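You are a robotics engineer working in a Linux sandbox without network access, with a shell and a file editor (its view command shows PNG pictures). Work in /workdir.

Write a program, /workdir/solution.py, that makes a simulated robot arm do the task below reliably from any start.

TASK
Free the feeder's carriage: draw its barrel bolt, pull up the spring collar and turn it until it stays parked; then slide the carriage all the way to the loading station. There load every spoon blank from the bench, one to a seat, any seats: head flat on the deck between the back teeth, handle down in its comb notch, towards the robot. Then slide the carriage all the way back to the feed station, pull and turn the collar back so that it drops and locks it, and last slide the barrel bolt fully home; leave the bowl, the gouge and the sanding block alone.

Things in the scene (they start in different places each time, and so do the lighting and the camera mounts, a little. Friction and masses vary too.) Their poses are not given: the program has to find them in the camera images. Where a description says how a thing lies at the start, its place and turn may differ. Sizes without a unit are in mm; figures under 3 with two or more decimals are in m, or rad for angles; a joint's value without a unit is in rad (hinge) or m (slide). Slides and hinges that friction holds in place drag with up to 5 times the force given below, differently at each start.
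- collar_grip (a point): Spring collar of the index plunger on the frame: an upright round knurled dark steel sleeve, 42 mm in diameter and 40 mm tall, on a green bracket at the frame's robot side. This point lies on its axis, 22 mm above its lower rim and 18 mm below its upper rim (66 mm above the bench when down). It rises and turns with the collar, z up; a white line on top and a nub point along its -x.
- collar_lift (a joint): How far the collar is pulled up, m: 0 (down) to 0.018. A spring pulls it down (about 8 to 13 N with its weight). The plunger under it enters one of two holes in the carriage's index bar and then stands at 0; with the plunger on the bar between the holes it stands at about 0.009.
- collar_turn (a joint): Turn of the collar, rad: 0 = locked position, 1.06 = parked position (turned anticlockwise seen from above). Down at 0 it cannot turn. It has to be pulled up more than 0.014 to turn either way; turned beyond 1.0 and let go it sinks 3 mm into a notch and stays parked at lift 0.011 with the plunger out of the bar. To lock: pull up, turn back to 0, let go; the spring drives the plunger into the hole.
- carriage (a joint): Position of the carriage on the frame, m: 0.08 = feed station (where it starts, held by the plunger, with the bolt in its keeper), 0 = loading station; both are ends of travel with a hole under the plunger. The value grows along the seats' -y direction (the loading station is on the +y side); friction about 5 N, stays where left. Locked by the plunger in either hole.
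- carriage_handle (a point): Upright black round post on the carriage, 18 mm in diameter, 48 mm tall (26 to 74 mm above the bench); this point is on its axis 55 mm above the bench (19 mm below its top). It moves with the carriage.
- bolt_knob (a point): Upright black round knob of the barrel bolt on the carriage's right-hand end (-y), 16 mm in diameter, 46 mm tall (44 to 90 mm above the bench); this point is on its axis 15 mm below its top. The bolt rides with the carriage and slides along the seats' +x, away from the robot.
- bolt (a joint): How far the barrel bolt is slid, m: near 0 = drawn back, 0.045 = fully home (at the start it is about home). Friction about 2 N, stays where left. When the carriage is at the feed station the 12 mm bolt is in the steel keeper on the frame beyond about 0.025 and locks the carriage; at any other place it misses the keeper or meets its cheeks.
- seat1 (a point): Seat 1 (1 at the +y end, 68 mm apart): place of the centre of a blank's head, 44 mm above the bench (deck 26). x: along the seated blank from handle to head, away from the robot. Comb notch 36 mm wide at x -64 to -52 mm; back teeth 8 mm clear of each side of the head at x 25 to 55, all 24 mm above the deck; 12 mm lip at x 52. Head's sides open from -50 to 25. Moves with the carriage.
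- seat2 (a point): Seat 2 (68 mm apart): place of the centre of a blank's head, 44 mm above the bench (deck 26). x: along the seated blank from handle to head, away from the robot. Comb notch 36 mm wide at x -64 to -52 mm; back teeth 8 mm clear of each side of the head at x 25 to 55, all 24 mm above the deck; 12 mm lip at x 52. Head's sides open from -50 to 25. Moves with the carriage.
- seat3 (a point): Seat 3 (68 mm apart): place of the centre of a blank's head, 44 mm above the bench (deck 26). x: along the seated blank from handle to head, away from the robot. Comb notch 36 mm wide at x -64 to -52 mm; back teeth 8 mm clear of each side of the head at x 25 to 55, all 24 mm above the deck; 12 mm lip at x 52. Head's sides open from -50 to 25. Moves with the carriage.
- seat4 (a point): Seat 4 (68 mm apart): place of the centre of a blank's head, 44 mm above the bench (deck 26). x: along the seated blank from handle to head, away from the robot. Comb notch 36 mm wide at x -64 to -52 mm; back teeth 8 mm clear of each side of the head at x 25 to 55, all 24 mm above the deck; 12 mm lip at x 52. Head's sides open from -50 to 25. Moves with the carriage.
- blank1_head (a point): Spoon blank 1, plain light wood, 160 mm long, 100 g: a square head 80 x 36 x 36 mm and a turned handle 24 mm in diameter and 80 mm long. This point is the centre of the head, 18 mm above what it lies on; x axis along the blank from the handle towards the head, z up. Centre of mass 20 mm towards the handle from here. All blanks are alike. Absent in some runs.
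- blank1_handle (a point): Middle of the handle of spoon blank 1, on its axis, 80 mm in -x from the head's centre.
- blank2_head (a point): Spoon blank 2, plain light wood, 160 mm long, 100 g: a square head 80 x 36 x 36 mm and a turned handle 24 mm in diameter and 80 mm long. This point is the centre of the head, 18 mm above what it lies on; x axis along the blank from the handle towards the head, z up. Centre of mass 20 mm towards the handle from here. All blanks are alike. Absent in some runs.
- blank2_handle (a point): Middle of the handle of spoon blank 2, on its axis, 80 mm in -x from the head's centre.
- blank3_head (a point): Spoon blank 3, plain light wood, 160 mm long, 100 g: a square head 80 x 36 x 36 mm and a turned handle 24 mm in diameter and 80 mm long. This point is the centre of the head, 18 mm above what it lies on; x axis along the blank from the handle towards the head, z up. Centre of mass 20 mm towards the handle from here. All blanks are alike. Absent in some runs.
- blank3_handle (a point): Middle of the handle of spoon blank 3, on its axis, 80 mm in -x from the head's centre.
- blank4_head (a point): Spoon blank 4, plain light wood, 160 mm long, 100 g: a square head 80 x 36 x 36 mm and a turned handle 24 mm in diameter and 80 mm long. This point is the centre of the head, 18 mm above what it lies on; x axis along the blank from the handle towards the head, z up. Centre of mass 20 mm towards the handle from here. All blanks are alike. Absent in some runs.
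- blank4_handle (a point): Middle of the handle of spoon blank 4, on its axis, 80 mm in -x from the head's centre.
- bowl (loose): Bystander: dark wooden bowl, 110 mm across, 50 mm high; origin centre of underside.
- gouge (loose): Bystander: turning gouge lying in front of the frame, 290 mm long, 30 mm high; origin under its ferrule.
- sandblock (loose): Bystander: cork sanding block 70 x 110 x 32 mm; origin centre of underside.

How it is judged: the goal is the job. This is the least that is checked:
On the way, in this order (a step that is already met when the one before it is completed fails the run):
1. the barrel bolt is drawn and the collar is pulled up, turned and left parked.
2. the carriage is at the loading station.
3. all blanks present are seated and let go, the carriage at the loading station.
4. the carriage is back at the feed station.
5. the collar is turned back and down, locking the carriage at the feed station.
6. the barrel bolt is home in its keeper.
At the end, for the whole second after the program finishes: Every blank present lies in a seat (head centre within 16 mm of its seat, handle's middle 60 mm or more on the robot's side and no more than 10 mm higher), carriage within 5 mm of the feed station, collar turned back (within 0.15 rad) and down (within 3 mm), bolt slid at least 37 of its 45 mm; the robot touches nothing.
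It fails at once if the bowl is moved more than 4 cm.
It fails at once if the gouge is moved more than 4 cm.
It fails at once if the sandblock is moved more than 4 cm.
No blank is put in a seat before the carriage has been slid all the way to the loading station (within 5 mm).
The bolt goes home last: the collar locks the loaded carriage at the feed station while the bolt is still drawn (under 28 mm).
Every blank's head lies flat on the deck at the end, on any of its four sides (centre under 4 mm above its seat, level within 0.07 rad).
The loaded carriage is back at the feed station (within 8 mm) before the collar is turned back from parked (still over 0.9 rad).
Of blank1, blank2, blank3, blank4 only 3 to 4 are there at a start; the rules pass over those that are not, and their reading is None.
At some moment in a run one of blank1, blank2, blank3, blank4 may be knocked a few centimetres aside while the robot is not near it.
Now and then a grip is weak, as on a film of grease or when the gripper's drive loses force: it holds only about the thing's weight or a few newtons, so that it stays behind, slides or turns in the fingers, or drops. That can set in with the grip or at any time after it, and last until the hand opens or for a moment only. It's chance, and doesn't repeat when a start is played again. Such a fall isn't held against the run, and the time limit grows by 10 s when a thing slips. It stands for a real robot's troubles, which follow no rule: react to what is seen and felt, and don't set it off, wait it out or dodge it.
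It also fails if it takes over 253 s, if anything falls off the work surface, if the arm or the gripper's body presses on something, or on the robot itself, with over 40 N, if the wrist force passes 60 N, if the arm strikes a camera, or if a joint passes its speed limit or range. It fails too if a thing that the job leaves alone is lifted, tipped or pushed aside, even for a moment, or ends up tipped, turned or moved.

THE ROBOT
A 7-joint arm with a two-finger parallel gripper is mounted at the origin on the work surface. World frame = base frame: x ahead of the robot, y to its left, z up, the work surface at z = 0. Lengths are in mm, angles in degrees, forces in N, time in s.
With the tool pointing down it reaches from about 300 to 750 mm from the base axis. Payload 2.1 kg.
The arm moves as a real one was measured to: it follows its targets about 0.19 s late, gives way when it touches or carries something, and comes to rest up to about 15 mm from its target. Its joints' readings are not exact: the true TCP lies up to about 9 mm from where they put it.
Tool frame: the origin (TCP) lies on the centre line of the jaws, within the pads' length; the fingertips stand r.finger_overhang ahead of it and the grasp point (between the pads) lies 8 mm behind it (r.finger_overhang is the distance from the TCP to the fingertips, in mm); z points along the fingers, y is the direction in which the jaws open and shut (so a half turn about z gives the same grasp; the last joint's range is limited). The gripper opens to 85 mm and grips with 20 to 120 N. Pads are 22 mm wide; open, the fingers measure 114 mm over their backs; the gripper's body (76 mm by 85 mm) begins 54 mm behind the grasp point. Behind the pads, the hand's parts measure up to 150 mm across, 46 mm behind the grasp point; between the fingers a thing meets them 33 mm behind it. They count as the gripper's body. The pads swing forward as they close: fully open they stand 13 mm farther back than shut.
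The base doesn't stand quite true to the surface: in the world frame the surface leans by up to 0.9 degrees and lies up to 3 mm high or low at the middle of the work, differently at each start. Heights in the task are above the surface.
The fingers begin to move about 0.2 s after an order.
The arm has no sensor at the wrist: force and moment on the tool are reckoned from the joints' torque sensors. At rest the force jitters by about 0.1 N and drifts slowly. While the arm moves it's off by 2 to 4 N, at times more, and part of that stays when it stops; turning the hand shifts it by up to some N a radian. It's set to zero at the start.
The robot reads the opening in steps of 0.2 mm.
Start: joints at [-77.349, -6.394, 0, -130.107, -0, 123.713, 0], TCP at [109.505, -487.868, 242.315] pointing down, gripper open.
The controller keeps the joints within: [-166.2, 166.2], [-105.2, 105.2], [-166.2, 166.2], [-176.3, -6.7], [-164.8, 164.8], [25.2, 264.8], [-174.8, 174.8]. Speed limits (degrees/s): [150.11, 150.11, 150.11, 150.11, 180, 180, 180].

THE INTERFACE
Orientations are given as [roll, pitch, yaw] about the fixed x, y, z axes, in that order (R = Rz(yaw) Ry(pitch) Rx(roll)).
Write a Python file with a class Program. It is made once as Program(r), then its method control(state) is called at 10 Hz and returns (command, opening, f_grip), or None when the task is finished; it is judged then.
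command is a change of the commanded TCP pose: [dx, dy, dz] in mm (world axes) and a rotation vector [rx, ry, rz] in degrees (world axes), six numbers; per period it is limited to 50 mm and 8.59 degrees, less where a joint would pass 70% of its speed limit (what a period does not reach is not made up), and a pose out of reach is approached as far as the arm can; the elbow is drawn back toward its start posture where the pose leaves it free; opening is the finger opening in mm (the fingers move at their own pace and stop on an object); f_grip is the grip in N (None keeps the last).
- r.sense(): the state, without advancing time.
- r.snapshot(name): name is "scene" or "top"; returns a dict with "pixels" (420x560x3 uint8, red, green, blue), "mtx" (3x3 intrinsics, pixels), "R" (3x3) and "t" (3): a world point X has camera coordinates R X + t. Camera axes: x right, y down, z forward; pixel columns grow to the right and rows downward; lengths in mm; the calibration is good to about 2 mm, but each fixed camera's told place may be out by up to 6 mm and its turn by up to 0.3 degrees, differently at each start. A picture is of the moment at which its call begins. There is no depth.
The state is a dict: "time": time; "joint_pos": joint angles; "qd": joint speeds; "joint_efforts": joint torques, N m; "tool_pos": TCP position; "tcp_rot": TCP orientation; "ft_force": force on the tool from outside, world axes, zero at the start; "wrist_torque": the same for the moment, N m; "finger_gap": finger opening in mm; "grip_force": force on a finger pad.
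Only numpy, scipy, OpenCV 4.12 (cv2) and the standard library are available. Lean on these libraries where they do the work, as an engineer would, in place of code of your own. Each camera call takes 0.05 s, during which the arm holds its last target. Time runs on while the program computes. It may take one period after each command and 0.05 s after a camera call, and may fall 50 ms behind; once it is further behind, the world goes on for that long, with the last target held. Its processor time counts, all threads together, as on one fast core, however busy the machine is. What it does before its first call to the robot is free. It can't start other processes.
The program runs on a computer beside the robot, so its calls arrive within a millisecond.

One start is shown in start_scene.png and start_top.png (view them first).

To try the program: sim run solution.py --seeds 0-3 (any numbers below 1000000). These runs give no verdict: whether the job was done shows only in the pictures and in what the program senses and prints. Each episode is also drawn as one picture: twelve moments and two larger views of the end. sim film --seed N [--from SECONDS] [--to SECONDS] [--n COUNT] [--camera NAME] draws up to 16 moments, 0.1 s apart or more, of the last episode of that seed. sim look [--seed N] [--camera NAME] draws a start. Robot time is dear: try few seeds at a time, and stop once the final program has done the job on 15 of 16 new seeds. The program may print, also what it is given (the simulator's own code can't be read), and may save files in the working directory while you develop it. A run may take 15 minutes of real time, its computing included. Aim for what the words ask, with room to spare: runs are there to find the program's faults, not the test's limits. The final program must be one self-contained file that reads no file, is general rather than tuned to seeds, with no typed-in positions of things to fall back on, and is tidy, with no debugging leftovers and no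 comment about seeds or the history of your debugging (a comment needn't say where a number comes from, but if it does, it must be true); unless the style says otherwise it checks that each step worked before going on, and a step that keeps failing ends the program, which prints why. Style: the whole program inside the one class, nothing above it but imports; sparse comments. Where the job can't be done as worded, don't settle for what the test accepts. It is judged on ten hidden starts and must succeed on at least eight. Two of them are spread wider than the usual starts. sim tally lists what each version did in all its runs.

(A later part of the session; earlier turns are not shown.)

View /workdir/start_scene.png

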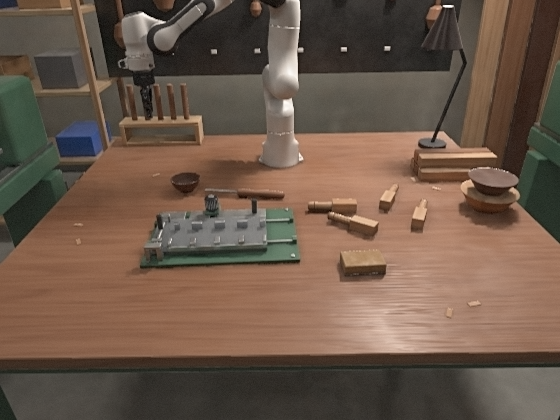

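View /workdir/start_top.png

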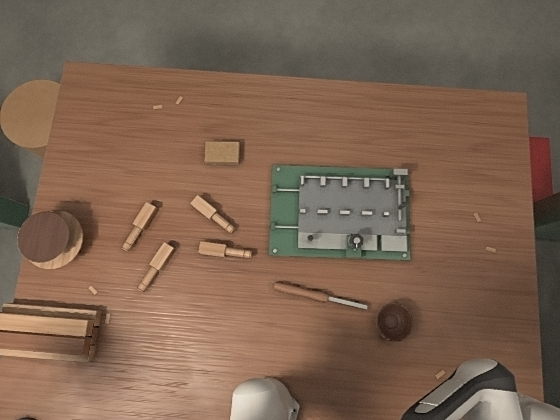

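```bash
cd /workdir; cat > exp1.py <<'E'
import numpy as np, pickle
from scipy.spatial.transform import Rotation as Ro
class Program:
    def __init__(s,r):
        s.r=r;s.g=s.run();s.op=85;s.f=20;s.log=[];s.tag=''
    def control(s,st):
        s.st=st
        if not s.log: s.p=st['tool_pos'].copy();s.R=Ro.from_euler('xyz',st['tcp_rot'],degrees=True)
        s.log.append((s.tag,s.p.copy(),st))
        try: p,R=next(s.g)
        except StopIteration:
            pickle.dump(s.log,open('/workdir/exp1.pkl','wb'));return None
        c=np.r_[p-s.p,(R*s.R.inv()).as_rotvec(degrees=True)];s.p,s.R=p,R
        return c,s.op,s.f
    def mv(s,p,yaw,T,w=0,tag=''):
        s.tag=tag
        p0,R0=s.p,s.R;rv=(Ro.from_euler('xyz',[180,0,yaw],degrees=True)*R0.inv()).as_rotvec();n=int(T*10)
        for i in range(1,n+1):
            u=i/n;u=u*u*(3-2*u);yield p0+u*(np.array(p)-p0),Ro.from_rotvec(rv*u)*R0
        for i in range(int(w*10)): yield s.p,s.R
    def run(s):
        P=np.load('/workdir/P.npy')[0];a=np.degrees(P[2]);Rm=Ro.from_euler('z',P[2])
        W=lambda x,y,z:np.r_[P[:2],0]+Rm.apply([x,y,z])
        yield from s.mv(W(-102.5,-39,140),a,2,1.5,'over')
        for k in range(5): yield from s.mv(s.p+[0,1.5,0],a,.1,.6,'step')
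        for k in range(5): yield from s.mv(s.p-[1.5,0,0],a,.1,.6,'stepx')
        yield from s.mv(W(-102.5,-39+8,66),a,1.2,1,'down')
        s.op=30
        yield from s.mv(s.p,a,.1,1.5,'close')
        yield from s.mv(s.p-[0,16,0],a,2.5,.5,'sweep')
        yield from s.mv(s.p+[0,16,0],a,2.5,.5,'sweepb')
        s.op=85
        yield from s.mv(s.p,a,.1,1,'open')
        yield from s.mv(W(-102.5,-39,130),a,.8,0,'up')
        s.op=0
        yield from s.mv(s.p,a,.1,1.5,'shut')
        s.tag='touch';f0=s.st['ft_force'][2]
        while s.st['ft_force'][2]-f0<15 and s.p[2]>70: yield s.p-[0,0,1.5],s.R
        yield from s.mv(s.p,a,.1,.6,'hold')
        yield from s.mv(W(-102.5,-39,130),a,.8,0.5,'up')
E
sim run exp1.py --seeds 0; python3 -c "
import pickle,numpy as np
np.set_printoptions(suppress=True,precision=1,linewidth=200,floatmode='fixed')
for t,p,s in pickle.load(open('exp1.pkl','rb')): print('%.1f'%s['time'],t,p,s['tool_pos']-p,s['ft_force'],s['tcp_rot'],'%.1f %.1f'%(s['finger_gap'],s['grip_force']))"
```

```text
seed 0: ran (31.1 s)
  peaks (forces smoothed over 0.04 s; joint_speed as a share of its limit): {'wrist_N': 1.04, 'joint_speed': 0.19}
seed 0 drawn, picture: /workdir/pics/film_41_0.png
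1 run
0.0  [ 109.4 -487.6  241.2] [0.0 0.0 0.0] [0.0 0.0 0.0] [180.0   0.1 -77.3] 85.5 0.0
0.1 over [ 112.2 -485.4  240.5] [-2.7 -2.1  0.7] [ 0.1 -0.1  0.0] [-180.0    0.1  -77.3] 85.5 0.0
0.2 over [ 119.9 -479.4  238.4] [-10.3  -7.9   2.6] [-1.0 -0.2  0.0] [180.0   0.2 -77.3] 85.5 0.0
0.3 over [ 132.2 -469.8  235.0] [-20.0 -15.5   4.5] [-2.3 -2.0  0.6] [180.0   0.3 -76.8] 85.1 0.0
0.4 over [ 148.4 -457.2  230.7] [-28.6 -23.0   5.4] [-1.7 -1.1  0.6] [179.9   0.8 -75.1] 85.1 0.0
0.5 over [ 168.0 -441.9  225.4] [-34.8 -29.9   5.7] [-1.6 -1.2 -0.2] [179.9   1.2 -72.5] 85.1 0.0
0.6 over [ 190.4 -424.5  219.3] [-39.2 -35.7   6.2] [-1.8 -1.3 -0.2] [179.8   1.4 -68.9] 85.1 0.0
0.7 over [ 215.1 -405.3  212.7] [-42.2 -39.8   7.1] [-2.4 -0.6 -0.6] [179.7   1.5 -64.6] 85.1 0.0
0.8 over [ 241.5 -384.8  205.6] [-44.2 -42.3   8.3] [-2.3 -0.4 -0.5] [179.7   1.5 -59.7] 85.1 0.0
0.9 over [ 268.9 -363.4  198.2] [-45.7 -43.3   9.5] [-2.4 -0.0 -0.5] [179.7   1.5 -54.4] 85.1 0.0
1.0 over [ 297.0 -341.5  190.6] [-46.8 -43.3  10.5] [-3.6 -0.3 -0.5] [179.8   1.4 -48.8] 85.1 0.0
1.1 over [ 325.0 -319.7  183.0] [-47.6 -42.3  11.5] [-3.1 -0.5 -0.9] [179.8   1.3 -43.0] 85.1 0.0
1.2 over [ 352.5 -298.3  175.6] [-48.7 -40.1  13.3] [-3.1 -0.3 -0.8] [179.7   1.1 -37.0] 85.1 0.0
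1.3 over [ 378.8 -277.8  168.5] [-49.0 -37.3  15.3] [-4.8 -0.5 -0.0] [179.5   0.8 -31.1] 85.1 0.0
1.4 over [ 403.5 -258.6  161.9] [-48.6 -33.5  15.5] [-4.4  0.2 -0.3] [179.5   0.6 -25.4] 85.1 0.0
1.5 over [ 425.9 -241.1  155.8] [-47.6 -28.2  14.2] [-4.8  0.2 -0.5] [179.7   0.5 -20.0] 85.1 0.0
1.6 over [ 445.5 -225.9  150.5] [-44.8 -22.7  12.7] [-4.5 -0.4 -1.2] [180.0   0.3 -15.0] 85.1 0.0
1.7 over [ 461.7 -213.2  146.1] [-40.3 -18.0  11.3] [-5.8 -2.1 -0.3] [-179.9    0.2  -10.4] 85.1 0.0
1.8 over [ 474.0 -203.7  142.8] [-34.3 -13.2   9.4] [-4.9 -2.7 -0.6] [-179.8    0.2   -6.3] 85.1 0.0
1.9 over [ 481.8 -197.6  140.7] [-26.8  -7.8   6.9] [-4.8 -2.7 -0.5] [-179.7    0.2   -3.0] 85.1 0.0
2.0 over [ 484.5 -195.5  140.0] [-17.7  -1.4   3.7] [-5.6 -1.8 -1.5] [-179.5    0.3   -0.6] 85.1 0.0
2.1 over [ 484.5 -195.5  140.0] [-9.9  4.2  0.8] [-5.9 -2.4 -1.3] [-179.3    0.3    0.9] 85.1 0.0
2.2 over [ 484.5 -195.5  140.0] [-5.9  6.6 -0.8] [-5.6 -1.6 -0.7] [-179.2    0.3    1.7] 85.1 0.0
2.3 over [ 484.5 -195.5  140.0] [-4.8  6.1 -1.2] [-6.8 -1.5 -0.5] [-179.2    0.3    1.9] 85.1 0.0
2.4 over [ 484.5 -195.5  140.0] [-4.9  4.5 -1.1] [-6.3 -2.0 -1.4] [-179.3    0.3    2.0] 85.1 0.0
2.5 over [ 484.5 -195.5  140.0] [-5.0  3.4 -1.0] [-5.8 -2.3 -1.4] [-179.3    0.3    2.1] 85.1 0.0
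2.6 over [ 484.5 -195.5  140.0] [-5.1  3.0 -1.0] [-5.4 -2.2 -1.0] [-179.4    0.3    2.1] 85.1 0.0
2.7 over [ 484.5 -195.5  140.0] [-5.1  3.0 -1.1] [-5.4 -2.2 -1.1] [-179.4    0.4    2.1] 85.1 0.0
2.8 over [ 484.5 -195.5  140.0] [-5.1  3.1 -1.2] [-5.4 -2.3 -1.1] [-179.5    0.4    2.2] 85.1 0.0
2.9 over [ 484.5 -195.5  140.0] [-5.1  3.0 -1.3] [-5.3 -2.4 -0.9] [-179.5    0.4    2.2] 85.1 0.0
3.0 over [ 484.5 -195.5  140.0] [-5.1  2.8 -1.3] [-5.1 -2.2 -0.9] [-179.6    0.4    2.2] 85.1 0.0
3.1 over [ 484.5 -195.5  140.0] [-5.1  2.6 -1.4] [-4.6 -2.0 -1.0] [-179.6    0.5    2.3] 85.1 0.0
3.2 over [ 484.5 -195.5  140.0] [-5.2  2.5 -1.4] [-4.7 -2.4 -1.1] [-179.7    0.5    2.3] 85.1 0.0
3.3 over [ 484.5 -195.5  140.0] [-5.2  2.3 -1.5] [-4.8 -2.3 -0.8] [-179.7    0.5    2.3] 85.1 0.0
3.4 over [ 484.5 -195.5  140.0] [-5.2  2.1 -1.5] [-5.1 -2.3 -0.6] [-179.7    0.5    2.3] 85.1 0.0
3.5 over [ 484.5 -195.5  140.0] [-5.3  2.0 -1.6] [-5.4 -2.0 -0.5] [-179.8    0.5    2.3] 85.1 0.0
3.6 step [ 484.5 -194.0  140.0] [-5.3  0.4 -1.6] [-5.5 -2.0 -0.7] [-179.8    0.6    2.4] 85.1 0.0
3.7 step [ 484.5 -194.0  140.0] [-5.2  0.6 -1.7] [-5.5 -2.1 -0.8] [-179.8    0.6    2.4] 85.1 0.0
3.8 step [ 484.5 -194.0  140.0] [-5.1  1.1 -1.8] [-5.6 -2.4 -0.8] [-179.9    0.6    2.5] 85.1 0.0
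3.9 step [ 484.5 -194.0  140.0] [-5.0  1.4 -1.8] [-5.6 -2.7 -0.7] [-179.9    0.6    2.5] 85.1 0.0
4.0 step [ 484.5 -194.0  140.0] [-5.0  1.4 -1.9] [-5.9 -2.3 -0.5] [-179.9    0.7    2.5] 85.1 0.0
4.1 step [ 484.5 -194.0  140.0] [-5.1  1.2 -1.9] [-5.8 -2.2 -0.6] [-180.0    0.7    2.5] 85.1 0.0
4.2 step [ 484.5 -194.0  140.0] [-5.2  1.1 -2.0] [-5.7 -1.9 -0.5] [-180.0    0.7    2.5] 85.1 0.0
4.3 step [ 484.5 -192.5  140.0] [-5.2 -0.6 -2.0] [-5.2 -2.1 -0.7] [180.0   0.7   2.5] 85.1 0.0
4.4 step [ 484.5 -192.5  140.0] [-5.2 -0.3 -2.1] [-5.7 -2.4 -1.1] [180.0   0.7   2.6] 85.1 0.0
4.5 step [ 484.5 -192.5  140.0] [-5.0  0.2 -2.1] [-5.3 -2.6 -0.5] [179.9   0.7   2.6] 85.1 0.0
4.6 step [ 484.5 -192.5  140.0] [-4.9  0.5 -2.1] [-5.4 -2.6 -0.4] [179.9   0.8   2.7] 85.1 0.0
4.7 step [ 484.5 -192.5  140.0] [-4.9  0.5 -2.2] [-5.7 -2.6 -0.3] [179.9   0.8   2.7] 85.1 0.0
4.8 step [ 484.5 -192.5  140.0] [-4.9  0.4 -2.2] [-5.7 -2.6 -0.5] [179.9   0.8   2.7] 85.1 0.0
4.9 step [ 484.5 -192.5  140.0] [-5.0  0.2 -2.3] [-5.7 -2.6 -0.5] [179.8   0.8   2.7] 85.1 0.0
5.0 step [ 484.5 -191.0  140.0] [-5.1 -1.4 -2.3] [-5.9 -2.6 -0.7] [179.8   0.8   2.7] 85.1 0.0
5.1 step [ 484.5 -191.0  140.0] [-5.0 -1.1 -2.3] [-6.0 -2.8 -0.5] [179.8   0.8   2.7] 85.1 0.0
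5.2 step [ 484.5 -191.0  140.0] [-4.8 -0.6 -2.3] [-6.3 -3.3 -0.2] [179.8   0.8   2.8] 85.1 0.0
5.3 step [ 484.5 -191.0  140.0] [-4.7 -0.3 -2.4] [-5.9 -3.1 -0.2] [179.8   0.9   2.8] 85.1 0.0
5.4 step [ 484.5 -191.0  140.0] [-4.6 -0.2 -2.4] [-6.1 -3.0 -0.3] [179.8   0.9   2.8] 85.1 0.0
5.5 step [ 484.5 -191.0  140.0] [-4.7 -0.3 -2.4] [-6.0 -3.2 -0.4] [179.7   0.9   2.8] 85.1 0.0
5.6 step [ 484.5 -191.0  140.0] [-4.7 -0.4 -2.4] [-6.1 -3.2 -0.4] [179.7   0.9   2.8] 85.1 0.0
5.7 step [ 484.5 -189.5  140.0] [-4.7 -1.9 -2.4] [-6.0 -3.3 -0.5] [179.7   0.9   2.8] 85.1 0.0
5.8 step [ 484.5 -189.5  140.0] [-4.6 -1.6 -2.5] [-6.1 -3.0 -0.6] [179.7   0.9   2.8] 85.1 0.0
5.9 step [ 484.5 -189.5  140.0] [-4.4 -0.9 -2.5] [-5.7 -3.1 -0.4] [179.8   0.9   2.8] 85.1 0.0
6.0 step [ 484.5 -189.5  140.0] [-4.2 -0.5 -2.5] [-5.4 -3.0 -0.5] [179.8   0.9   2.8] 85.1 0.0
6.1 step [ 484.5 -189.5  140.0] [-4.2 -0.4 -2.5] [-5.6 -2.8 -0.7] [179.8   0.9   2.8] 85.1 0.0
6.2 step [ 484.5 -189.5  140.0] [-4.2 -0.5 -2.5] [-5.4 -2.9 -0.7] [179.8   0.9   2.8] 85.1 0.0
6.3 step [ 484.5 -189.5  140.0] [-4.3 -0.6 -2.5] [-5.4 -2.8 -0.8] [179.8   0.9   2.8] 85.1 0.0
6.4 step [ 484.5 -188.0  140.0] [-4.3 -2.1 -2.5] [-5.3 -2.9 -0.7] [179.7   0.9   2.8] 85.1 0.0
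6.5 step [ 484.5 -188.0  140.0] [-4.2 -1.8 -2.6] [-5.5 -2.9 -0.5] [179.8   0.9   2.8] 85.1 0.0
6.6 step [ 484.5 -188.0  140.0] [-3.9 -1.1 -2.6] [-5.5 -2.9 -0.4] [179.8   0.9   2.9] 85.1 0.0
6.7 step [ 484.5 -188.0  140.0] [-3.7 -0.7 -2.6] [-5.5 -2.3 -0.5] [179.8   0.9   2.9] 85.1 0.0
6.8 step [ 484.5 -188.0  140.0] [-3.7 -0.6 -2.6] [-5.8 -2.3 -0.6] [179.8   0.9   2.9] 85.1 0.0
6.9 step [ 484.5 -188.0  140.0] [-3.7 -0.7 -2.6] [-5.8 -2.2 -0.4] [179.8   0.9   2.9] 85.1 0.0
7.0 step [ 484.5 -188.0  140.0] [-3.8 -0.8 -2.6] [-5.9 -2.1 -0.6] [179.8   0.9   2.8] 85.1 0.0
7.1 stepx [ 483.0 -188.0  140.0] [-2.3 -0.8 -2.6] [-6.0 -2.1 -0.6] [179.8   0.9   2.8] 85.1 0.0
7.2 stepx [ 483.0 -188.0  140.0] [-2.4 -0.9 -2.6] [-5.7 -1.8 -0.6] [179.8   0.9   2.8] 85.1 0.0
7.3 stepx [ 483.0 -188.0  140.0] [-2.4 -1.2 -2.6] [-5.4 -2.2 -0.8] [179.8   0.9   2.8] 85.1 0.0
7.4 stepx [ 483.0 -188.0  140.0] [-2.5 -1.3 -2.6] [-5.4 -2.4 -0.8] [179.8   0.9   2.8] 85.1 0.0
7.5 stepx [ 483.0 -188.0  140.0] [-2.5 -1.3 -2.6] [-5.3 -2.4 -0.8] [179.7   0.9   2.7] 85.1 0.0
7.6 stepx [ 483.0 -188.0  140.0] [-2.5 -1.3 -2.6] [-5.2 -2.3 -0.9] [179.7   0.9   2.7] 85.1 0.0
7.7 stepx [ 483.0 -188.0  140.0] [-2.5 -1.2 -2.6] [-5.1 -2.2 -1.0] [179.7   0.9   2.7] 85.1 0.0
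7.8 stepx [ 481.5 -188.0  140.0] [-1.0 -1.2 -2.7] [-5.0 -2.1 -1.0] [179.7   0.9   2.7] 85.1 0.0
7.9 stepx [ 481.5 -188.0  140.0] [-1.0 -1.3 -2.7] [-4.9 -2.0 -0.9] [179.7   0.9   2.7] 85.1 0.0
8.0 stepx [ 481.5 -188.0  140.0] [-1.1 -1.6 -2.7] [-5.0 -2.2 -0.7] [179.7   0.9   2.7] 85.1 0.0
8.1 stepx [ 481.5 -188.0  140.0] [-1.2 -1.7 -2.7] [-4.7 -1.9 -0.8] [179.7   0.9   2.7] 85.1 0.0
8.2 stepx [ 481.5 -188.0  140.0] [-1.2 -1.8 -2.7] [-4.7 -2.0 -0.7] [179.7   0.9   2.6] 85.1 0.0
8.3 stepx [ 481.5 -188.0  140.0] [-1.2 -1.7 -2.7] [-4.8 -2.0 -0.6] [179.7   0.9   2.6] 85.1 0.0
8.4 stepx [ 481.5 -188.0  140.0] [-1.2 -1.7 -2.7] [-5.0 -2.1 -0.5] [179.7   0.9   2.6] 85.1 0.0
8.5 stepx [ 480.0 -188.0  140.0] [ 0.3 -1.7 -2.7] [-4.8 -2.1 -0.5] [179.7   0.9   2.6] 85.1 0.0
8.6 stepx [ 480.0 -188.0  140.0] [ 0.3 -1.8 -2.7] [-4.9 -2.2 -0.6] [179.7   0.9   2.6] 85.1 0.0
8.7 stepx [ 480.0 -188.0  140.0] [ 0.2 -2.0 -2.7] [-5.2 -2.2 -0.4] [179.7   0.9   2.6] 85.1 0.0
8.8 stepx [ 480.0 -188.0  140.0] [ 0.1 -2.2 -2.7] [-4.9 -2.1 -0.6] [179.7   0.9   2.6] 85.1 0.0
8.9 stepx [ 480.0 -188.0  140.0] [ 0.1 -2.3 -2.7] [-5.1 -2.0 -0.5] [179.7   0.9   2.6] 85.1 0.0
9.0 stepx [ 480.0 -188.0  140.0] [ 0.1 -2.2 -2.7] [-5.1 -2.2 -0.4] [179.7   0.9   2.6] 85.1 0.0
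9.1 stepx [ 480.0 -188.0  140.0] [ 0.1 -2.2 -2.7] [-5.3 -2.2 -0.6] [179.7   0.9   2.6] 85.1 0.0
9.2 stepx [ 478.5 -188.0  140.0] [ 1.6 -2.2 -2.7] [-5.2 -2.3 -0.4] [179.7   0.9   2.6] 85.1 0.0
9.3 stepx [ 478.5 -188.0  140.0] [ 1.5 -2.3 -2.8] [-5.1 -2.3 -0.2] [179.7   0.9   2.6] 85.1 0.0
9.4 stepx [ 478.5 -188.0  140.0] [ 1.1 -2.4 -3.0] [-4.9 -2.2 -0.6] [179.8   1.0   2.6] 85.1 0.0
9.5 stepx [ 478.5 -188.0  140.0] [ 0.9 -2.5 -3.1] [-4.9 -2.3 -0.8] [179.8   1.0   2.6] 85.1 0.0
9.6 stepx [ 478.5 -188.0  140.0] [ 0.8 -2.6 -3.2] [-5.0 -2.5 -0.6] [179.8   1.0   2.6] 85.1 0.0
9.7 stepx [ 478.5 -188.0  140.0] [ 0.8 -2.5 -3.2] [-5.0 -2.7 -0.6] [179.8   1.0   2.6] 85.1 0.0
9.8 stepx [ 478.5 -188.0  140.0] [ 0.8 -2.5 -3.2] [-5.0 -2.7 -0.6] [179.8   1.0   2.6] 85.1 0.0
9.9 stepx [ 477.0 -188.0  140.0] [ 2.3 -2.5 -3.2] [-4.9 -2.7 -0.5] [179.8   1.0   2.6] 85.1 0.0
10.0 stepx [ 477.0 -188.0  140.0] [ 2.1 -2.5 -3.4] [-5.2 -3.2 -0.4] [179.8   1.0   2.6] 85.1 0.0
10.1 stepx [ 477.0 -188.0  140.0] [ 1.5 -2.6 -3.8] [-5.1 -2.3  0.1] [179.8   1.1   2.6] 85.1 0.0
10.2 stepx [ 477.0 -188.0  140.0] [ 1.2 -2.7 -4.0] [-4.9 -2.4 -0.3] [179.8   1.1   2.6] 85.1 0.0
10.3 stepx [ 477.0 -188.0  140.0] [ 1.1 -2.7 -4.0] [-4.7 -2.6 -0.1] [179.8   1.1   2.6] 85.1 0.0
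10.4 stepx [ 477.0 -188.0  140.0] [ 1.2 -2.7 -4.0] [-4.8 -2.5 -0.1] [179.8   1.1   2.6] 85.1 0.0
10.5 stepx [ 477.0 -188.0  140.0] [ 1.2 -2.6 -4.0] [-4.8 -2.4 -0.2] [179.8   1.1   2.6] 85.1 0.0
10.6 down [ 477.1 -188.0  138.5] [ 1.0 -2.6 -2.6] [-4.7 -2.4 -0.0] [179.8   1.1   2.6] 85.1 0.0
10.7 down [ 477.5 -188.0  134.5] [ 0.5 -2.6  1.3] [-4.6 -2.4  0.1] [179.8   1.1   2.6] 85.1 0.0
10.8 down [ 478.1 -187.9  128.4] [-0.4 -2.4  6.6] [-4.9 -2.5  0.5] [179.8   1.1   2.6] 85.1 0.0
10.9 down [ 478.8 -187.9  120.8] [-1.8 -2.0 12.4] [-5.1 -2.2  0.6] [179.8   0.9   2.7] 85.1 0.0
11.0 down [ 479.7 -187.8  112.2] [-3.2 -1.5 17.2] [-5.1 -2.3 -0.4] [179.7   0.8   2.7] 85.1 0.0
11.1 down [ 480.5 -187.8  103.0] [-4.1 -1.0 19.9] [-6.1 -3.3 -0.2] [179.7   0.7   2.7] 85.1 0.0
11.2 down [ 481.4 -187.7   93.8] [-4.7 -0.6 20.5] [-6.0 -2.3 -0.5] [179.8   0.7   2.8] 85.1 0.0
11.3 down [ 482.2 -187.6   85.2] [-4.9 -0.4 19.5] [-6.3 -2.4  0.2] [179.8   0.7   2.8] 85.1 0.0
11.4 down [ 483.0 -187.6   77.6] [-4.8 -0.3 17.2] [-5.4 -2.5  0.1] [179.9   0.7   2.9] 85.1 0.0
11.5 down [ 483.5 -187.6   71.5] [-4.9 -0.0 14.0] [-5.7 -2.4 -0.2] [179.9   0.7   2.9] 85.1 0.0
11.6 down [ 483.9 -187.5   67.5] [-5.0  0.2 10.0] [-5.9 -2.4  0.7] [-180.0    0.8    2.9] 85.1 0.0
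11.7 down [ 484.1 -187.5   66.0] [-5.1  0.5  5.1] [-4.9 -2.6 -0.1] [-180.0    0.8    2.9] 85.1 0.0
11.8 down [ 484.1 -187.5   66.0] [-5.1  0.7  1.1] [-4.5 -2.3 -0.5] [-179.9    0.8    2.9] 85.1 0.0
11.9 down [ 484.1 -187.5   66.0] [-5.1  0.7 -0.7] [-4.3 -2.7 -0.6] [-179.9    0.8    2.9] 85.1 0.0
12.0 down [ 484.1 -187.5   66.0] [-5.0  0.7 -0.8] [-4.4 -2.6 -0.4] [-179.9    0.8    2.9] 85.1 0.0
12.1 down [ 484.1 -187.5   66.0] [-5.0  0.6 -0.8] [-4.5 -2.7 -0.5] [-179.9    0.8    2.9] 85.1 0.0
12.2 down [ 484.1 -187.5   66.0] [-4.9  0.6 -0.8] [-4.5 -2.6 -0.5] [-179.9    0.8    3.0] 85.1 0.0
12.3 down [ 484.1 -187.5   66.0] [-4.9  0.6 -0.8] [-4.6 -2.5 -0.6] [-179.9    0.8    3.0] 85.1 0.0
12.4 down [ 484.1 -187.5   66.0] [-4.9  0.6 -0.8] [-4.7 -2.5 -0.5] [-180.0    0.8    3.0] 85.1 0.0
12.5 down [ 484.1 -187.5   66.0] [-4.9  0.6 -0.8] [-4.5 -2.5 -0.4] [-180.0    0.8    3.0] 85.1 0.0
12.6 down [ 484.1 -187.5   66.0] [-4.9  0.5 -0.8] [-4.4 -2.4 -0.4] [-180.0    0.8    3.0] 85.1 0.0
12.7 down [ 484.1 -187.5   66.0] [-4.9  0.5 -0.8] [-4.5 -2.4 -0.5] [-180.0    0.8    3.0] 85.1 0.0
12.8 close [ 484.1 -187.5   66.0] [-4.9  0.5 -0.8] [-4.4 -2.3 -0.4] [-180.0    0.8    3.0] 85.1 0.0
12.9 close [ 484.1 -187.5   66.0] [-4.9  0.5 -0.8] [-4.4 -2.3 -0.4] [-180.0    0.8    3.0] 85.1 0.0
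13.0 close [ 484.1 -187.5   66.0] [-4.9  0.5 -0.8] [-4.3 -2.5 -0.4] [-180.0    0.8    3.0] 72.9 0.0
13.1 close [ 484.1 -187.5   66.0] [-4.9  0.5 -0.8] [-4.3 -2.5 -0.5] [-180.0    0.8    3.0] 58.6 0.0
13.2 close [ 484.1 -187.5   66.0] [-4.9  0.5 -0.8] [-4.3 -2.5 -0.3] [-180.0    0.8    3.0] 43.5 0.0
13.3 close [ 484.1 -187.5   66.0] [-4.9  0.5 -0.8] [-4.4 -2.7 -0.5] [-180.0    0.8    3.0] 30.2 0.0
13.4 close [ 484.1 -187.5   66.0] [-4.9  0.5 -0.8] [-4.6 -2.6 -0.4] [-180.0    0.8    3.0] 30.0 0.0
13.5 close [ 484.1 -187.5   66.0] [-4.9  0.5 -0.8] [-4.7 -2.5 -0.3] [-180.0    0.8    3.0] 30.0 0.0
13.6 close [ 484.1 -187.5   66.0] [-4.9  0.5 -0.8] [-4.7 -2.6 -0.3] [-180.0    0.8    3.0] 30.0 0.0
13.7 close [ 484.1 -187.5   66.0] [-4.9  0.5 -0.8] [-4.6 -2.6 -0.4] [-180.0    0.8    3.0] 30.0 0.0
13.8 close [ 484.1 -187.5   66.0] [-4.9  0.5 -0.8] [-4.6 -2.6 -0.4] [-180.0    0.8    3.0] 30.0 0.0
13.9 close [ 484.1 -187.5   66.0] [-4.9  0.4 -0.8] [-4.6 -2.5 -0.3] [-180.0    0.8    3.0] 30.0 0.0
14.0 close [ 484.1 -187.5   66.0] [-5.0  0.4 -0.8] [-4.6 -2.5 -0.3] [-180.0    0.8    3.0] 30.0 0.0
14.1 close [ 484.1 -187.5   66.0] [-5.0  0.4 -0.8] [-4.7 -2.5 -0.3] [-180.0    0.8    3.0] 30.0 0.0
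14.2 close [ 484.1 -187.5   66.0] [-5.0  0.4 -0.8] [-4.6 -2.5 -0.3] [180.0   0.8   3.0] 30.0 0.0
14.3 close [ 484.1 -187.5   66.0] [-4.9  0.4 -0.8] [-4.7 -2.4 -0.3] [180.0   0.8   3.0] 30.0 0.0
14.4 sweep [ 484.1 -187.6   66.0] [-5.0  0.5 -0.8] [-4.7 -2.5 -0.2] [180.0   0.8   3.0] 30.0 0.0
14.5 sweep [ 484.1 -187.8   66.0] [-5.0  0.7 -0.8] [-4.8 -2.5 -0.2] [180.0   0.8   3.0] 30.0 0.0
14.6 sweep [ 484.1 -188.2   66.0] [-5.0  1.0 -0.8] [-4.8 -2.6 -0.4] [180.0   0.8   3.0] 30.0 0.0
14.7 sweep [ 484.1 -188.6   66.0] [-5.1  1.2 -0.8] [-4.8 -2.5 -0.6] [180.0   0.8   2.9] 30.0 0.0
14.8 sweep [ 484.1 -189.2   66.0] [-5.2  1.5 -0.8] [-4.7 -2.5 -0.6] [180.0   0.8   2.9] 30.0 0.0
14.9 sweep [ 484.1 -189.8   66.0] [-5.3  1.9 -0.8] [-4.7 -2.6 -0.4] [180.0   0.8   2.9] 30.0 0.0
15.0 sweep [ 484.1 -190.6   66.0] [-5.4  2.2 -0.8] [-5.0 -2.3 -0.6] [180.0   0.8   2.8] 30.0 0.0
15.1 sweep [ 484.1 -191.4   66.0] [-5.6  2.5 -0.8] [-5.2 -2.3 -0.1] [179.9   0.8   2.8] 30.0 0.0
15.2 sweep [ 484.1 -192.2   66.0] [-5.7  2.9 -0.7] [-5.5 -2.7  0.2] [179.9   0.8   2.7] 30.0 0.0
15.3 sweep [ 484.1 -193.1   66.0] [-5.8  3.1 -0.6] [-5.2 -2.9 -0.1] [179.9   0.8   2.7] 30.0 0.0
15.4 sweep [ 484.1 -194.1   66.0] [-5.8  3.4 -0.4] [-5.6 -2.7 -0.6] [179.9   0.8   2.7] 30.0 0.0
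15.5 sweep [ 484.1 -195.0   66.0] [-5.7  3.5 -0.2] [-6.0 -2.7 -0.5] [179.9   0.8   2.7] 30.0 0.0
15.6 sweep [ 484.1 -196.0   66.0] [-5.7  3.7 -0.0] [-5.4 -2.9 -0.7] [179.9   0.7   2.7] 30.0 0.0
15.7 sweep [ 484.1 -196.9   66.0] [-5.7  3.9  0.2] [-4.6 -1.9 -0.6] [179.8   0.7   2.7] 30.0 0.0
15.8 sweep [ 484.1 -197.9   66.0] [-5.6  4.1  0.4] [-4.8 -1.7 -1.2] [179.8   0.7   2.7] 30.0 0.0
15.9 sweep [ 484.1 -198.8   66.0] [-5.6  4.2  0.6] [-5.5 -1.5 -0.8] [179.8   0.6   2.7] 30.0 0.0
16.0 sweep [ 484.1 -199.6   66.0] [-5.6  4.3  0.8] [-5.5 -1.1 -0.7] [179.8   0.6   2.7] 30.0 0.0
16.1 sweep [ 484.1 -200.5   66.0] [-5.5  4.4  0.9] [-5.5 -1.1 -0.7] [179.8   0.6   2.7] 30.0 0.0
16.2 sweep [ 484.1 -201.2   66.0] [-5.4  4.4  0.9] [-5.5 -1.5 -0.7] [179.7   0.6   2.8] 30.0 0.0
16.3 sweep [ 484.1 -201.9   66.0] [-5.3  4.5  0.9] [-5.8 -1.6 -0.4] [179.7   0.6   2.8] 30.0 0.0
16.4 sweep [ 484.1 -202.4   66.0] [-5.2  4.4  0.9] [-6.4 -1.8 -0.3] [179.7   0.6   2.8] 30.0 0.0
16.5 sweep [ 484.1 -202.9   66.0] [-5.1  4.4  0.8] [-5.5 -1.4 -0.6] [179.7   0.6   2.8] 30.0 0.0
16.6 sweep [ 484.1 -203.2   66.0] [-5.0  4.3  0.8] [-5.4 -1.3 -0.5] [179.7   0.6   2.8] 30.0 0.0
16.7 sweep [ 484.1 -203.4   66.0] [-5.0  4.1  0.8] [-5.9 -1.2 -0.7] [179.7   0.6   2.8] 30.0 0.0
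16.8 sweep [ 484.1 -203.5   66.0] [-4.9  3.9  0.8] [-5.7 -1.3 -1.1] [179.7   0.6   2.8] 30.0 0.0
16.9 sweep [ 484.1 -203.5   66.0] [-4.8  3.8  0.7] [-5.4 -1.5 -0.8] [179.7   0.5   2.8] 30.0 0.0
17.0 sweep [ 484.1 -203.5   66.0] [-4.8  3.8  0.7] [-5.5 -1.7 -0.9] [179.7   0.5   2.8] 30.0 0.0
17.1 sweep [ 484.1 -203.5   66.0] [-4.8  3.8  0.7] [-5.4 -1.6 -0.8] [179.7   0.5   2.8] 30.0 0.0
17.2 sweep [ 484.1 -203.5   66.0] [-4.8  3.8  0.7] [-5.5 -1.7 -0.8] [179.7   0.5   2.8] 30.0 0.0
17.3 sweep [ 484.1 -203.5   66.0] [-4.8  3.8  0.7] [-5.5 -1.7 -0.8] [179.7   0.5   2.8] 30.0 0.0
17.4 sweepb [ 484.1 -203.4   66.0] [-4.8  3.7  0.7] [-5.6 -1.7 -0.8] [179.7   0.5   2.8] 30.0 0.0
17.5 sweepb [ 484.1 -203.2   66.0] [-4.8  3.5  0.7] [-5.6 -1.8 -0.9] [179.7   0.5   2.8] 30.0 0.0
17.6 sweepb [ 484.1 -202.9   66.0] [-4.8  3.1  0.7] [-5.6 -1.8 -1.0] [179.7   0.5   2.8] 30.0 0.0
17.7 sweepb [ 484.1 -202.4   66.0] [-4.8  2.7  0.7] [-5.6 -1.7 -1.0] [179.7   0.5   2.8] 30.0 0.0
17.8 sweepb [ 484.1 -201.9   66.0] [-4.8  2.1  0.7] [-5.6 -1.6 -1.0] [179.7   0.5   2.8] 30.0 0.0
17.9 sweepb [ 484.1 -201.2   66.0] [-4.8  1.4  0.7] [-5.6 -1.6 -0.9] [179.7   0.5   2.8] 30.0 0.0
18.0 sweepb [ 484.1 -200.5   66.0] [-4.8  0.7  0.7] [-5.6 -1.6 -0.8] [179.7   0.5   2.8] 30.0 0.0
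18.1 sweepb [ 484.1 -199.6   66.0] [-4.8 -0.1  0.7] [-5.5 -1.7 -0.9] [179.7   0.5   2.8] 30.0 0.0
18.2 sweepb [ 484.1 -198.8   66.0] [-4.8 -1.0  0.7] [-5.5 -1.6 -0.9] [179.7   0.5   2.8] 30.0 0.0
18.3 sweepb [ 484.1 -197.9   66.0] [-4.8 -1.9  0.7] [-5.5 -1.7 -0.9] [179.7   0.5   2.8] 30.0 0.0
18.4 sweepb [ 484.1 -196.9   66.0] [-4.8 -2.8  0.7] [-5.5 -1.7 -0.9] [179.7   0.5   2.8] 30.0 0.0
18.5 sweepb [ 484.1 -196.0   66.0] [-4.8 -3.8  0.7] [-5.6 -1.8 -0.8] [179.7   0.5   2.8] 30.0 0.0
18.6 sweepb [ 484.1 -195.0   66.0] [-4.7 -4.5  0.7] [-5.5 -2.0 -0.8] [179.7   0.5   2.8] 30.0 0.0
18.7 sweepb [ 484.1 -194.1   66.0] [-4.5 -5.0  0.7] [-5.8 -2.0 -1.1] [179.7   0.5   2.9] 30.0 0.0
18.8 sweepb [ 484.1 -193.1   66.0] [-4.2 -5.1  0.7] [-6.0 -2.0 -1.1] [179.7   0.5   3.0] 30.0 0.0
18.9 sweepb [ 484.1 -192.2   66.0] [-3.8 -5.2  0.7] [-5.0 -3.0 -1.0] [179.7   0.5   3.1] 30.0 0.0
19.0 sweepb [ 484.1 -191.4   66.0] [-3.5 -5.3  0.7] [-5.3 -3.6 -1.0] [179.7   0.5   3.2] 30.0 0.0
19.1 sweepb [ 484.1 -190.6   66.0] [-3.2 -5.3  0.7] [-4.8 -3.3 -0.6] [179.7   0.5   3.2] 30.0 0.0
19.2 sweepb [ 484.1 -189.8   66.0] [-2.9 -5.4  0.7] [-5.3 -2.7 -0.7] [179.7   0.5   3.3] 30.0 0.0
19.3 sweepb [ 484.1 -189.2   66.0] [-2.7 -5.5  0.7] [-5.5 -2.7 -0.9] [179.7   0.5   3.4] 30.0 0.0
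19.4 sweepb [ 484.1 -188.6   66.0] [-2.5 -5.5  0.7] [-5.9 -3.3 -1.3] [179.7   0.5   3.4] 30.0 0.0
19.5 sweepb [ 484.1 -188.2   66.0] [-2.3 -5.5  0.7] [-5.5 -2.9 -0.9] [179.7   0.5   3.5] 30.0 0.0
19.6 sweepb [ 484.1 -187.8   66.0] [-2.1 -5.4  0.7] [-4.9 -2.4 -0.6] [179.7   0.5   3.6] 30.0 0.0
19.7 sweepb [ 484.1 -187.6   66.0] [-2.0 -5.3  0.7] [-5.1 -2.5 -0.1] [179.7   0.5   3.6] 30.0 0.0
19.8 sweepb [ 484.1 -187.5   66.0] [-1.9 -5.1  0.7] [-5.1 -2.4  0.0] [179.7   0.5   3.6] 30.0 0.0
19.9 sweepb [ 484.1 -187.5   66.0] [-1.9 -4.9  0.7] [-5.3 -2.5 -0.1] [179.7   0.5   3.6] 30.0 0.0
20.0 sweepb [ 484.1 -187.5   66.0] [-1.9 -4.9  0.7] [-5.3 -2.5  0.1] [179.7   0.5   3.7] 30.0 0.0
20.1 sweepb [ 484.1 -187.5   66.0] [-1.9 -4.8  0.7] [-5.3 -2.4  0.1] [179.7   0.5   3.7] 30.0 0.0
20.2 sweepb [ 484.1 -187.5   66.0] [-1.9 -4.8  0.7] [-5.2 -2.4  0.1] [179.7   0.5   3.6] 30.0 0.0
20.3 sweepb [ 484.1 -187.5   66.0] [-1.9 -4.8  0.7] [-5.3 -2.5  0.1] [179.7   0.5   3.6] 30.0 0.0
20.4 open [ 484.1 -187.5   66.0] [-1.9 -4.8  0.7] [-5.3 -2.6  0.1] [179.7   0.5   3.6] 30.0 0.0
20.5 open [ 484.1 -187.5   66.0] [-1.9 -4.8  0.7] [-5.0 -2.6 -0.1] [179.7   0.5   3.6] 30.0 0.0
20.6 open [ 484.1 -187.5   66.0] [-1.9 -4.8  0.6] [-5.0 -2.6  0.1] [179.7   0.5   3.6] 43.3 0.0
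20.7 open [ 484.1 -187.5   66.0] [-1.8 -4.7  0.6] [-5.0 -2.5 -0.1] [179.7   0.5   3.6] 58.0 0.0
20.8 open [ 484.1 -187.5   66.0] [-1.8 -4.7  0.6] [-5.0 -2.5 -0.0] [179.7   0.5   3.6] 72.2 0.0
20.9 open [ 484.1 -187.5   66.0] [-1.8 -4.7  0.6] [-5.0 -2.5  0.1] [179.7   0.5   3.6] 84.5 0.0
21.0 open [ 484.1 -187.5   66.0] [-1.8 -4.7  0.6] [-5.1 -2.5 -0.0] [179.7   0.5   3.6] 85.1 0.0
21.1 open [ 484.1 -187.5   66.0] [-1.8 -4.7  0.6] [-5.1 -2.5  0.0] [179.7   0.5   3.6] 85.1 0.0
21.2 open [ 484.1 -187.5   66.0] [-1.8 -4.6  0.6] [-5.1 -2.4  0.0] [179.7   0.5   3.6] 85.1 0.0
21.3 open [ 484.1 -187.5   66.0] [-1.8 -4.6  0.6] [-5.1 -2.4 -0.0] [179.7   0.5   3.6] 85.1 0.0
21.4 open [ 484.1 -187.5   66.0] [-1.8 -4.6  0.6] [-5.0 -2.4  0.2] [179.7   0.5   3.6] 85.1 0.0
21.5 up [ 484.1 -187.9   68.8] [-1.8 -4.3 -2.1] [-5.1 -2.3  0.0] [179.7   0.5   3.6] 85.1 0.0
21.6 up [ 484.1 -188.8   76.0] [-1.9 -3.3 -9.4] [-5.0 -2.3 -0.0] [179.7   0.5   3.6] 85.1 0.0
21.7 up [ 484.2 -190.0   86.2] [ -1.8  -2.1 -19.4] [-5.3 -2.4 -0.5] [179.7   0.5   3.6] 85.1 0.0
21.8 up [ 484.3 -191.5   98.0] [ -0.5  -1.2 -28.3] [-5.1 -1.8 -1.0] [179.6   0.2   3.6] 85.1 0.0
21.9 up [ 484.4 -193.0  109.8] [  1.5  -0.5 -32.9] [-5.4 -2.7 -1.3] [179.5  -0.1   3.6] 85.1 0.0
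22.0 up [ 484.4 -194.3  120.0] [  2.9   0.0 -32.2] [-5.6 -2.6 -1.5] [179.4  -0.2   3.6] 85.1 0.0
22.1 up [ 484.5 -195.2  127.2] [  4.1   0.3 -26.7] [-5.6 -2.9 -1.0] [179.3  -0.4   3.5] 85.1 0.0
22.2 up [ 484.5 -195.5  130.0] [  4.7  -0.0 -17.5] [-5.7 -2.0 -1.4] [179.2  -0.5   3.5] 85.1 0.0
22.3 shut [ 484.5 -195.5  130.0] [ 4.6 -0.5 -8.9] [-4.7 -2.5 -0.1] [179.2  -0.6   3.4] 85.1 0.0
22.4 shut [ 484.5 -195.5  130.0] [ 4.2 -0.6 -4.7] [-5.5 -1.6 -0.3] [179.1  -0.6   3.4] 85.1 0.0
22.5 shut [ 484.5 -195.5  130.0] [ 4.1 -0.6 -4.1] [-4.9 -1.9 -1.3] [179.1  -0.6   3.4] 72.9 0.0
22.6 shut [ 484.5 -195.5  130.0] [ 3.8 -0.5 -4.2] [-4.9 -2.1 -0.9] [179.2  -0.6   3.4] 58.6 0.0
22.7 shut [ 484.5 -195.5  130.0] [ 3.7 -0.5 -4.2] [-4.8 -2.3 -1.3] [179.2  -0.6   3.4] 43.5 0.0
22.8 shut [ 484.5 -195.5  130.0] [ 3.7 -0.5 -4.2] [-4.7 -2.2 -1.2] [179.2  -0.6   3.4] 27.7 0.0
22.9 shut [ 484.5 -195.5  130.0] [ 3.7 -0.5 -4.2] [-4.7 -2.2 -1.1] [179.2  -0.6   3.4] 11.8 0.0
23.0 shut [ 484.5 -195.5  130.0] [ 3.7 -0.5 -4.2] [-4.7 -2.2 -1.0] [179.2  -0.6   3.4] 0.2 0.0
23.1 shut [ 484.5 -195.5  130.0] [ 3.7 -0.5 -4.2] [-4.7 -2.2 -1.0] [179.2  -0.6   3.4] 0.0 0.0
23.2 shut [ 484.5 -195.5  130.0] [ 3.7 -0.5 -4.2] [-4.8 -2.2 -1.1] [179.2  -0.6   3.4] 0.0 0.0
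23.3 shut [ 484.5 -195.5  130.0] [ 3.7 -0.5 -4.2] [-4.8 -2.2 -1.1] [179.2  -0.6   3.4] 0.0 0.0
23.4 shut [ 484.5 -195.5  130.0] [ 3.7 -0.5 -4.2] [-4.8 -2.2 -1.0] [179.2  -0.6   3.4] 0.0 0.0
23.5 shut [ 484.5 -195.5  130.0] [ 3.7 -0.5 -4.2] [-4.7 -2.2 -1.1] [179.2  -0.6   3.4] 0.0 0.0
23.6 shut [ 484.5 -195.5  130.0] [ 3.7 -0.5 -4.2] [-4.7 -2.2 -1.0] [179.2  -0.6   3.4] 0.0 0.0
23.7 shut [ 484.5 -195.5  130.0] [ 3.7 -0.5 -4.2] [-4.8 -2.3 -1.0] [179.2  -0.6   3.4] 0.0 0.0
23.8 shut [ 484.5 -195.5  130.0] [ 3.7 -0.5 -4.2] [-4.8 -2.3 -1.0] [179.2  -0.6   3.4] 0.0 0.0
23.9 touch [ 484.5 -195.5  128.5] [ 3.7 -0.5 -2.7] [-4.8 -2.3 -1.1] [179.2  -0.6   3.4] 0.0 0.0
24.0 touch [ 484.5 -195.5  127.0] [ 3.7 -0.5 -1.2] [-4.9 -2.3 -1.1] [179.2  -0.6   3.4] 0.0 0.0
24.1 touch [ 484.5 -195.5  125.5] [ 3.7 -0.5  0.3] [-4.8 -2.3 -1.1] [179.2  -0.6   3.4] 0.0 0.0
24.2 touch [ 484.5 -195.5  124.0] [ 3.7 -0.5  1.7] [-4.7 -2.5 -0.9] [179.2  -0.5   3.4] 0.0 0.0
24.3 touch [ 484.5 -195.5  122.5] [ 3.3 -0.3  2.7] [-4.7 -2.9 -0.8] [179.2  -0.5   3.4] 0.0 0.0
24.4 touch [ 484.5 -195.5  121.0] [ 2.8 -0.1  3.1] [-4.8 -3.3  0.2] [179.2  -0.4   3.4] 0.0 0.0
24.5 touch [ 484.5 -195.5  119.5] [2.2 0.1 3.2] [-6.0 -2.6 -0.2] [179.3  -0.2   3.4] 0.0 0.0
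24.6 touch [ 484.5 -195.5  118.0] [1.7 0.3 3.2] [-5.4 -1.6  0.4] [179.4  -0.1   3.4] 0.0 0.0
24.7 touch [ 484.5 -195.5  116.5] [1.1 0.6 3.2] [-6.3 -1.8  0.3] [179.5   0.1   3.4] 0.0 0.0
24.8 touch [ 484.5 -195.5  115.0] [0.6 0.8 3.3] [-6.2 -1.4  0.5] [179.5   0.2   3.4] 0.0 0.0
24.9 touch [ 484.5 -195.5  113.5] [0.0 1.0 3.4] [-6.3 -2.4  0.2] [179.6   0.3   3.4] 0.0 0.0
25.0 touch [ 484.5 -195.5  112.0] [-0.5  1.2  3.6] [-5.1 -2.8  0.0] [179.6   0.5   3.4] 0.0 0.0
25.1 touch [ 484.5 -195.5  110.5] [-1.0  1.4  3.8] [-5.5 -2.5 -0.3] [179.7   0.6   3.4] 0.0 0.0
25.2 touch [ 484.5 -195.5  109.0] [-1.5  1.6  4.0] [-5.7 -2.3 -0.6] [179.8   0.7   3.4] 0.0 0.0
25.3 touch [ 484.5 -195.5  107.5] [-1.8  1.7  4.1] [-5.9 -2.4 -0.1] [179.8   0.8   3.4] 0.0 0.0
25.4 touch [ 484.5 -195.5  106.0] [-1.8  1.7  4.3] [-4.8 -2.9  0.2] [179.8   0.8   3.4] 0.0 0.0
25.5 touch [ 484.5 -195.5  104.5] [-1.7  1.7  4.3] [-5.5 -2.5  0.8] [179.8   0.8   3.4] 0.0 0.0
25.6 touch [ 484.5 -195.5  103.0] [-1.6  1.6  4.3] [-5.2 -2.9  0.6] [179.8   0.9   3.4] 0.0 0.0
25.7 touch [ 484.5 -195.5  101.5] [-1.4  1.6  4.3] [-5.5 -3.0  1.3] [179.8   0.9   3.4] 0.0 0.0
25.8 touch [ 484.5 -195.5  100.0] [-1.3  1.6  4.3] [-5.7 -2.6  1.3] [179.8   0.9   3.4] 0.0 0.0
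25.9 touch [ 484.5 -195.5   98.5] [-1.3  1.6  4.3] [-5.7 -2.7  0.6] [179.8   0.9   3.4] 0.0 0.0
26.0 touch [ 484.5 -195.5   97.0] [-1.2  1.6  4.3] [-5.4 -2.6  1.8] [179.8   0.9   3.4] 0.0 0.0
26.1 touch [ 484.5 -195.5   95.5] [-1.2  1.6  4.3] [-5.2 -2.6  1.6] [179.8   0.9   3.4] 0.0 0.0
26.2 touch [ 484.5 -195.5   94.0] [-1.2  1.6  4.3] [-5.7 -3.3  0.5] [179.8   0.9   3.4] 0.0 0.0
26.3 touch [ 484.5 -195.5   92.5] [-1.2  1.6  4.3] [-5.7 -2.9 -0.6] [179.9   0.9   3.4] 0.0 0.0
26.4 touch [ 484.5 -195.5   91.0] [-1.2  1.6  4.3] [-6.4 -3.2 -0.0] [179.9   0.9   3.4] 0.0 0.0
26.5 touch [ 484.5 -195.5   89.5] [-1.2  1.6  4.3] [-6.5 -3.2  0.5] [179.9   0.9   3.4] 0.0 0.0
26.6 touch [ 484.5 -195.5   88.0] [-1.2  1.7  4.3] [-6.3 -3.5 -0.1] [179.9   0.8   3.4] 0.0 0.0
26.7 touch [ 484.5 -195.5   86.5] [-1.2  1.7  4.3] [-6.3 -2.9 -0.2] [179.9   0.8   3.4] 0.0 0.0
26.8 touch [ 484.5 -195.5   85.0] [-1.1  1.7  4.3] [-5.3 -3.4  0.2] [179.9   0.8   3.4] 0.0 0.0
26.9 touch [ 484.5 -195.5   83.5] [-1.1  1.7  4.3] [-5.9 -3.7  0.0] [179.9   0.8   3.4] 0.0 0.0
27.0 touch [ 484.5 -195.5   82.0] [-1.1  1.7  4.3] [-5.9 -2.5  0.3] [179.9   0.8   3.4] 0.0 0.0
27.1 touch [ 484.5 -195.5   80.5] [-1.1  1.7  4.3] [-4.7 -2.6 -0.4] [179.9   0.8   3.4] 0.0 0.0
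27.2 touch [ 484.5 -195.5   79.0] [-1.1  1.7  4.3] [-5.3 -2.2  0.0] [179.9   0.8   3.4] 0.0 0.0
27.3 touch [ 484.5 -195.5   77.5] [-1.1  1.7  4.3] [-4.6 -2.4 -0.8] [179.9   0.8   3.5] 0.0 0.0
27.4 touch [ 484.5 -195.5   76.0] [-1.1  1.7  4.3] [-4.4 -2.2 -0.1] [179.9   0.8   3.5] 0.0 0.0
27.5 touch [ 484.5 -195.5   74.5] [-1.1  1.7  4.3] [-5.1 -2.0  0.5] [179.9   0.8   3.5] 0.0 0.0
27.6 touch [ 484.5 -195.5   73.0] [-1.0  1.7  4.3] [-5.6 -1.8  0.5] [179.9   0.8   3.5] 0.0 0.0
27.7 touch [ 484.5 -195.5   71.5] [-1.0  1.7  4.3] [-5.7 -2.2  0.0] [179.9   0.8   3.5] 0.0 0.0
27.8 touch [ 484.5 -195.5   70.0] [-1.0  1.8  4.4] [-6.4 -2.9  0.3] [179.9   0.8   3.5] 0.0 0.0
27.9 hold [ 484.5 -195.5   70.0] [-1.0  1.8  2.9] [-6.1 -1.9  0.3] [179.9   0.8   3.5] 0.0 0.0
28.0 hold [ 484.5 -195.5   70.0] [-1.1  1.8  1.7] [-6.6 -2.5  0.3] [179.9   0.8   3.5] 0.0 0.0
28.1 hold [ 484.5 -195.5   70.0] [-1.1  1.8  1.1] [-6.0 -2.5  0.5] [179.9   0.9   3.5] 0.0 0.0
28.2 hold [ 484.5 -195.5   70.0] [-1.1  1.8  1.0] [-6.2 -2.4  0.4] [179.9   0.9   3.5] 0.0 0.0
28.3 hold [ 484.5 -195.5   70.0] [-1.1  1.8  1.0] [-6.2 -2.3  0.5] [179.9   0.9   3.5] 0.0 0.0
28.4 hold [ 484.5 -195.5   70.0] [-1.1  1.8  1.0] [-6.1 -2.4  0.5] [179.9   0.9   3.5] 0.0 0.0
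28.5 hold [ 484.5 -195.5   70.0] [-1.1  1.8  1.0] [-6.1 -2.4  0.5] [179.9   0.9   3.5] 0.0 0.0
28.6 up [ 484.5 -195.5   72.6] [-1.1  1.8 -1.6] [-6.0 -2.4  0.5] [179.9   0.9   3.5] 0.0 0.0
28.7 up [ 484.5 -195.5   79.4] [-1.1  1.8 -8.4] [-6.0 -2.4  0.5] [179.9   0.9   3.5] 0.0 0.0
28.8 up [ 484.5 -195.5   89.0] [ -1.0   1.7 -17.8] [-6.1 -2.2 -0.1] [179.9   0.8   3.5] 0.0 0.0
28.9 up [ 484.5 -195.5  100.0] [  0.2   1.3 -26.4] [-6.1 -3.0 -0.5] [179.8   0.6   3.5] 0.0 0.0
29.0 up [ 484.5 -195.5  111.0] [  2.6   0.2 -30.9] [-5.3 -2.9 -1.1] [179.5   0.1   3.4] 0.0 0.0
29.1 up [ 484.5 -195.5  120.6] [  4.0  -0.4 -30.7] [-5.3 -3.7 -1.1] [179.4  -0.2   3.4] 0.0 0.0
29.2 up [ 484.5 -195.5  127.4] [  4.7  -0.8 -25.8] [-5.4 -2.6 -1.2] [179.3  -0.3   3.4] 0.0 0.0
29.3 up [ 484.5 -195.5  130.0] [  4.9  -0.9 -17.2] [-5.2 -2.9 -0.8] [179.2  -0.4   3.4] 0.0 0.0
29.4 up [ 484.5 -195.5  130.0] [ 4.6 -0.9 -9.0] [-5.6 -2.6 -1.2] [179.2  -0.6   3.4] 0.0 0.0
29.5 up [ 484.5 -195.5  130.0] [ 4.4 -0.9 -4.9] [-5.5 -2.9 -0.7] [179.1  -0.6   3.4] 0.0 0.0
29.6 up [ 484.5 -195.5  130.0] [ 4.3 -0.8 -4.2] [-6.1 -2.5 -1.8] [179.1  -0.6   3.4] 0.0 0.0
29.7 up [ 484.5 -195.5  130.0] [ 4.0 -0.7 -4.3] [-5.3 -2.5 -1.7] [179.2  -0.6   3.4] 0.0 0.0
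29.8 up [ 484.5 -195.5  130.0] [ 4.0 -0.7 -4.3] [-5.4 -2.3 -1.6] [179.2  -0.6   3.4] 0.0 0.0
```

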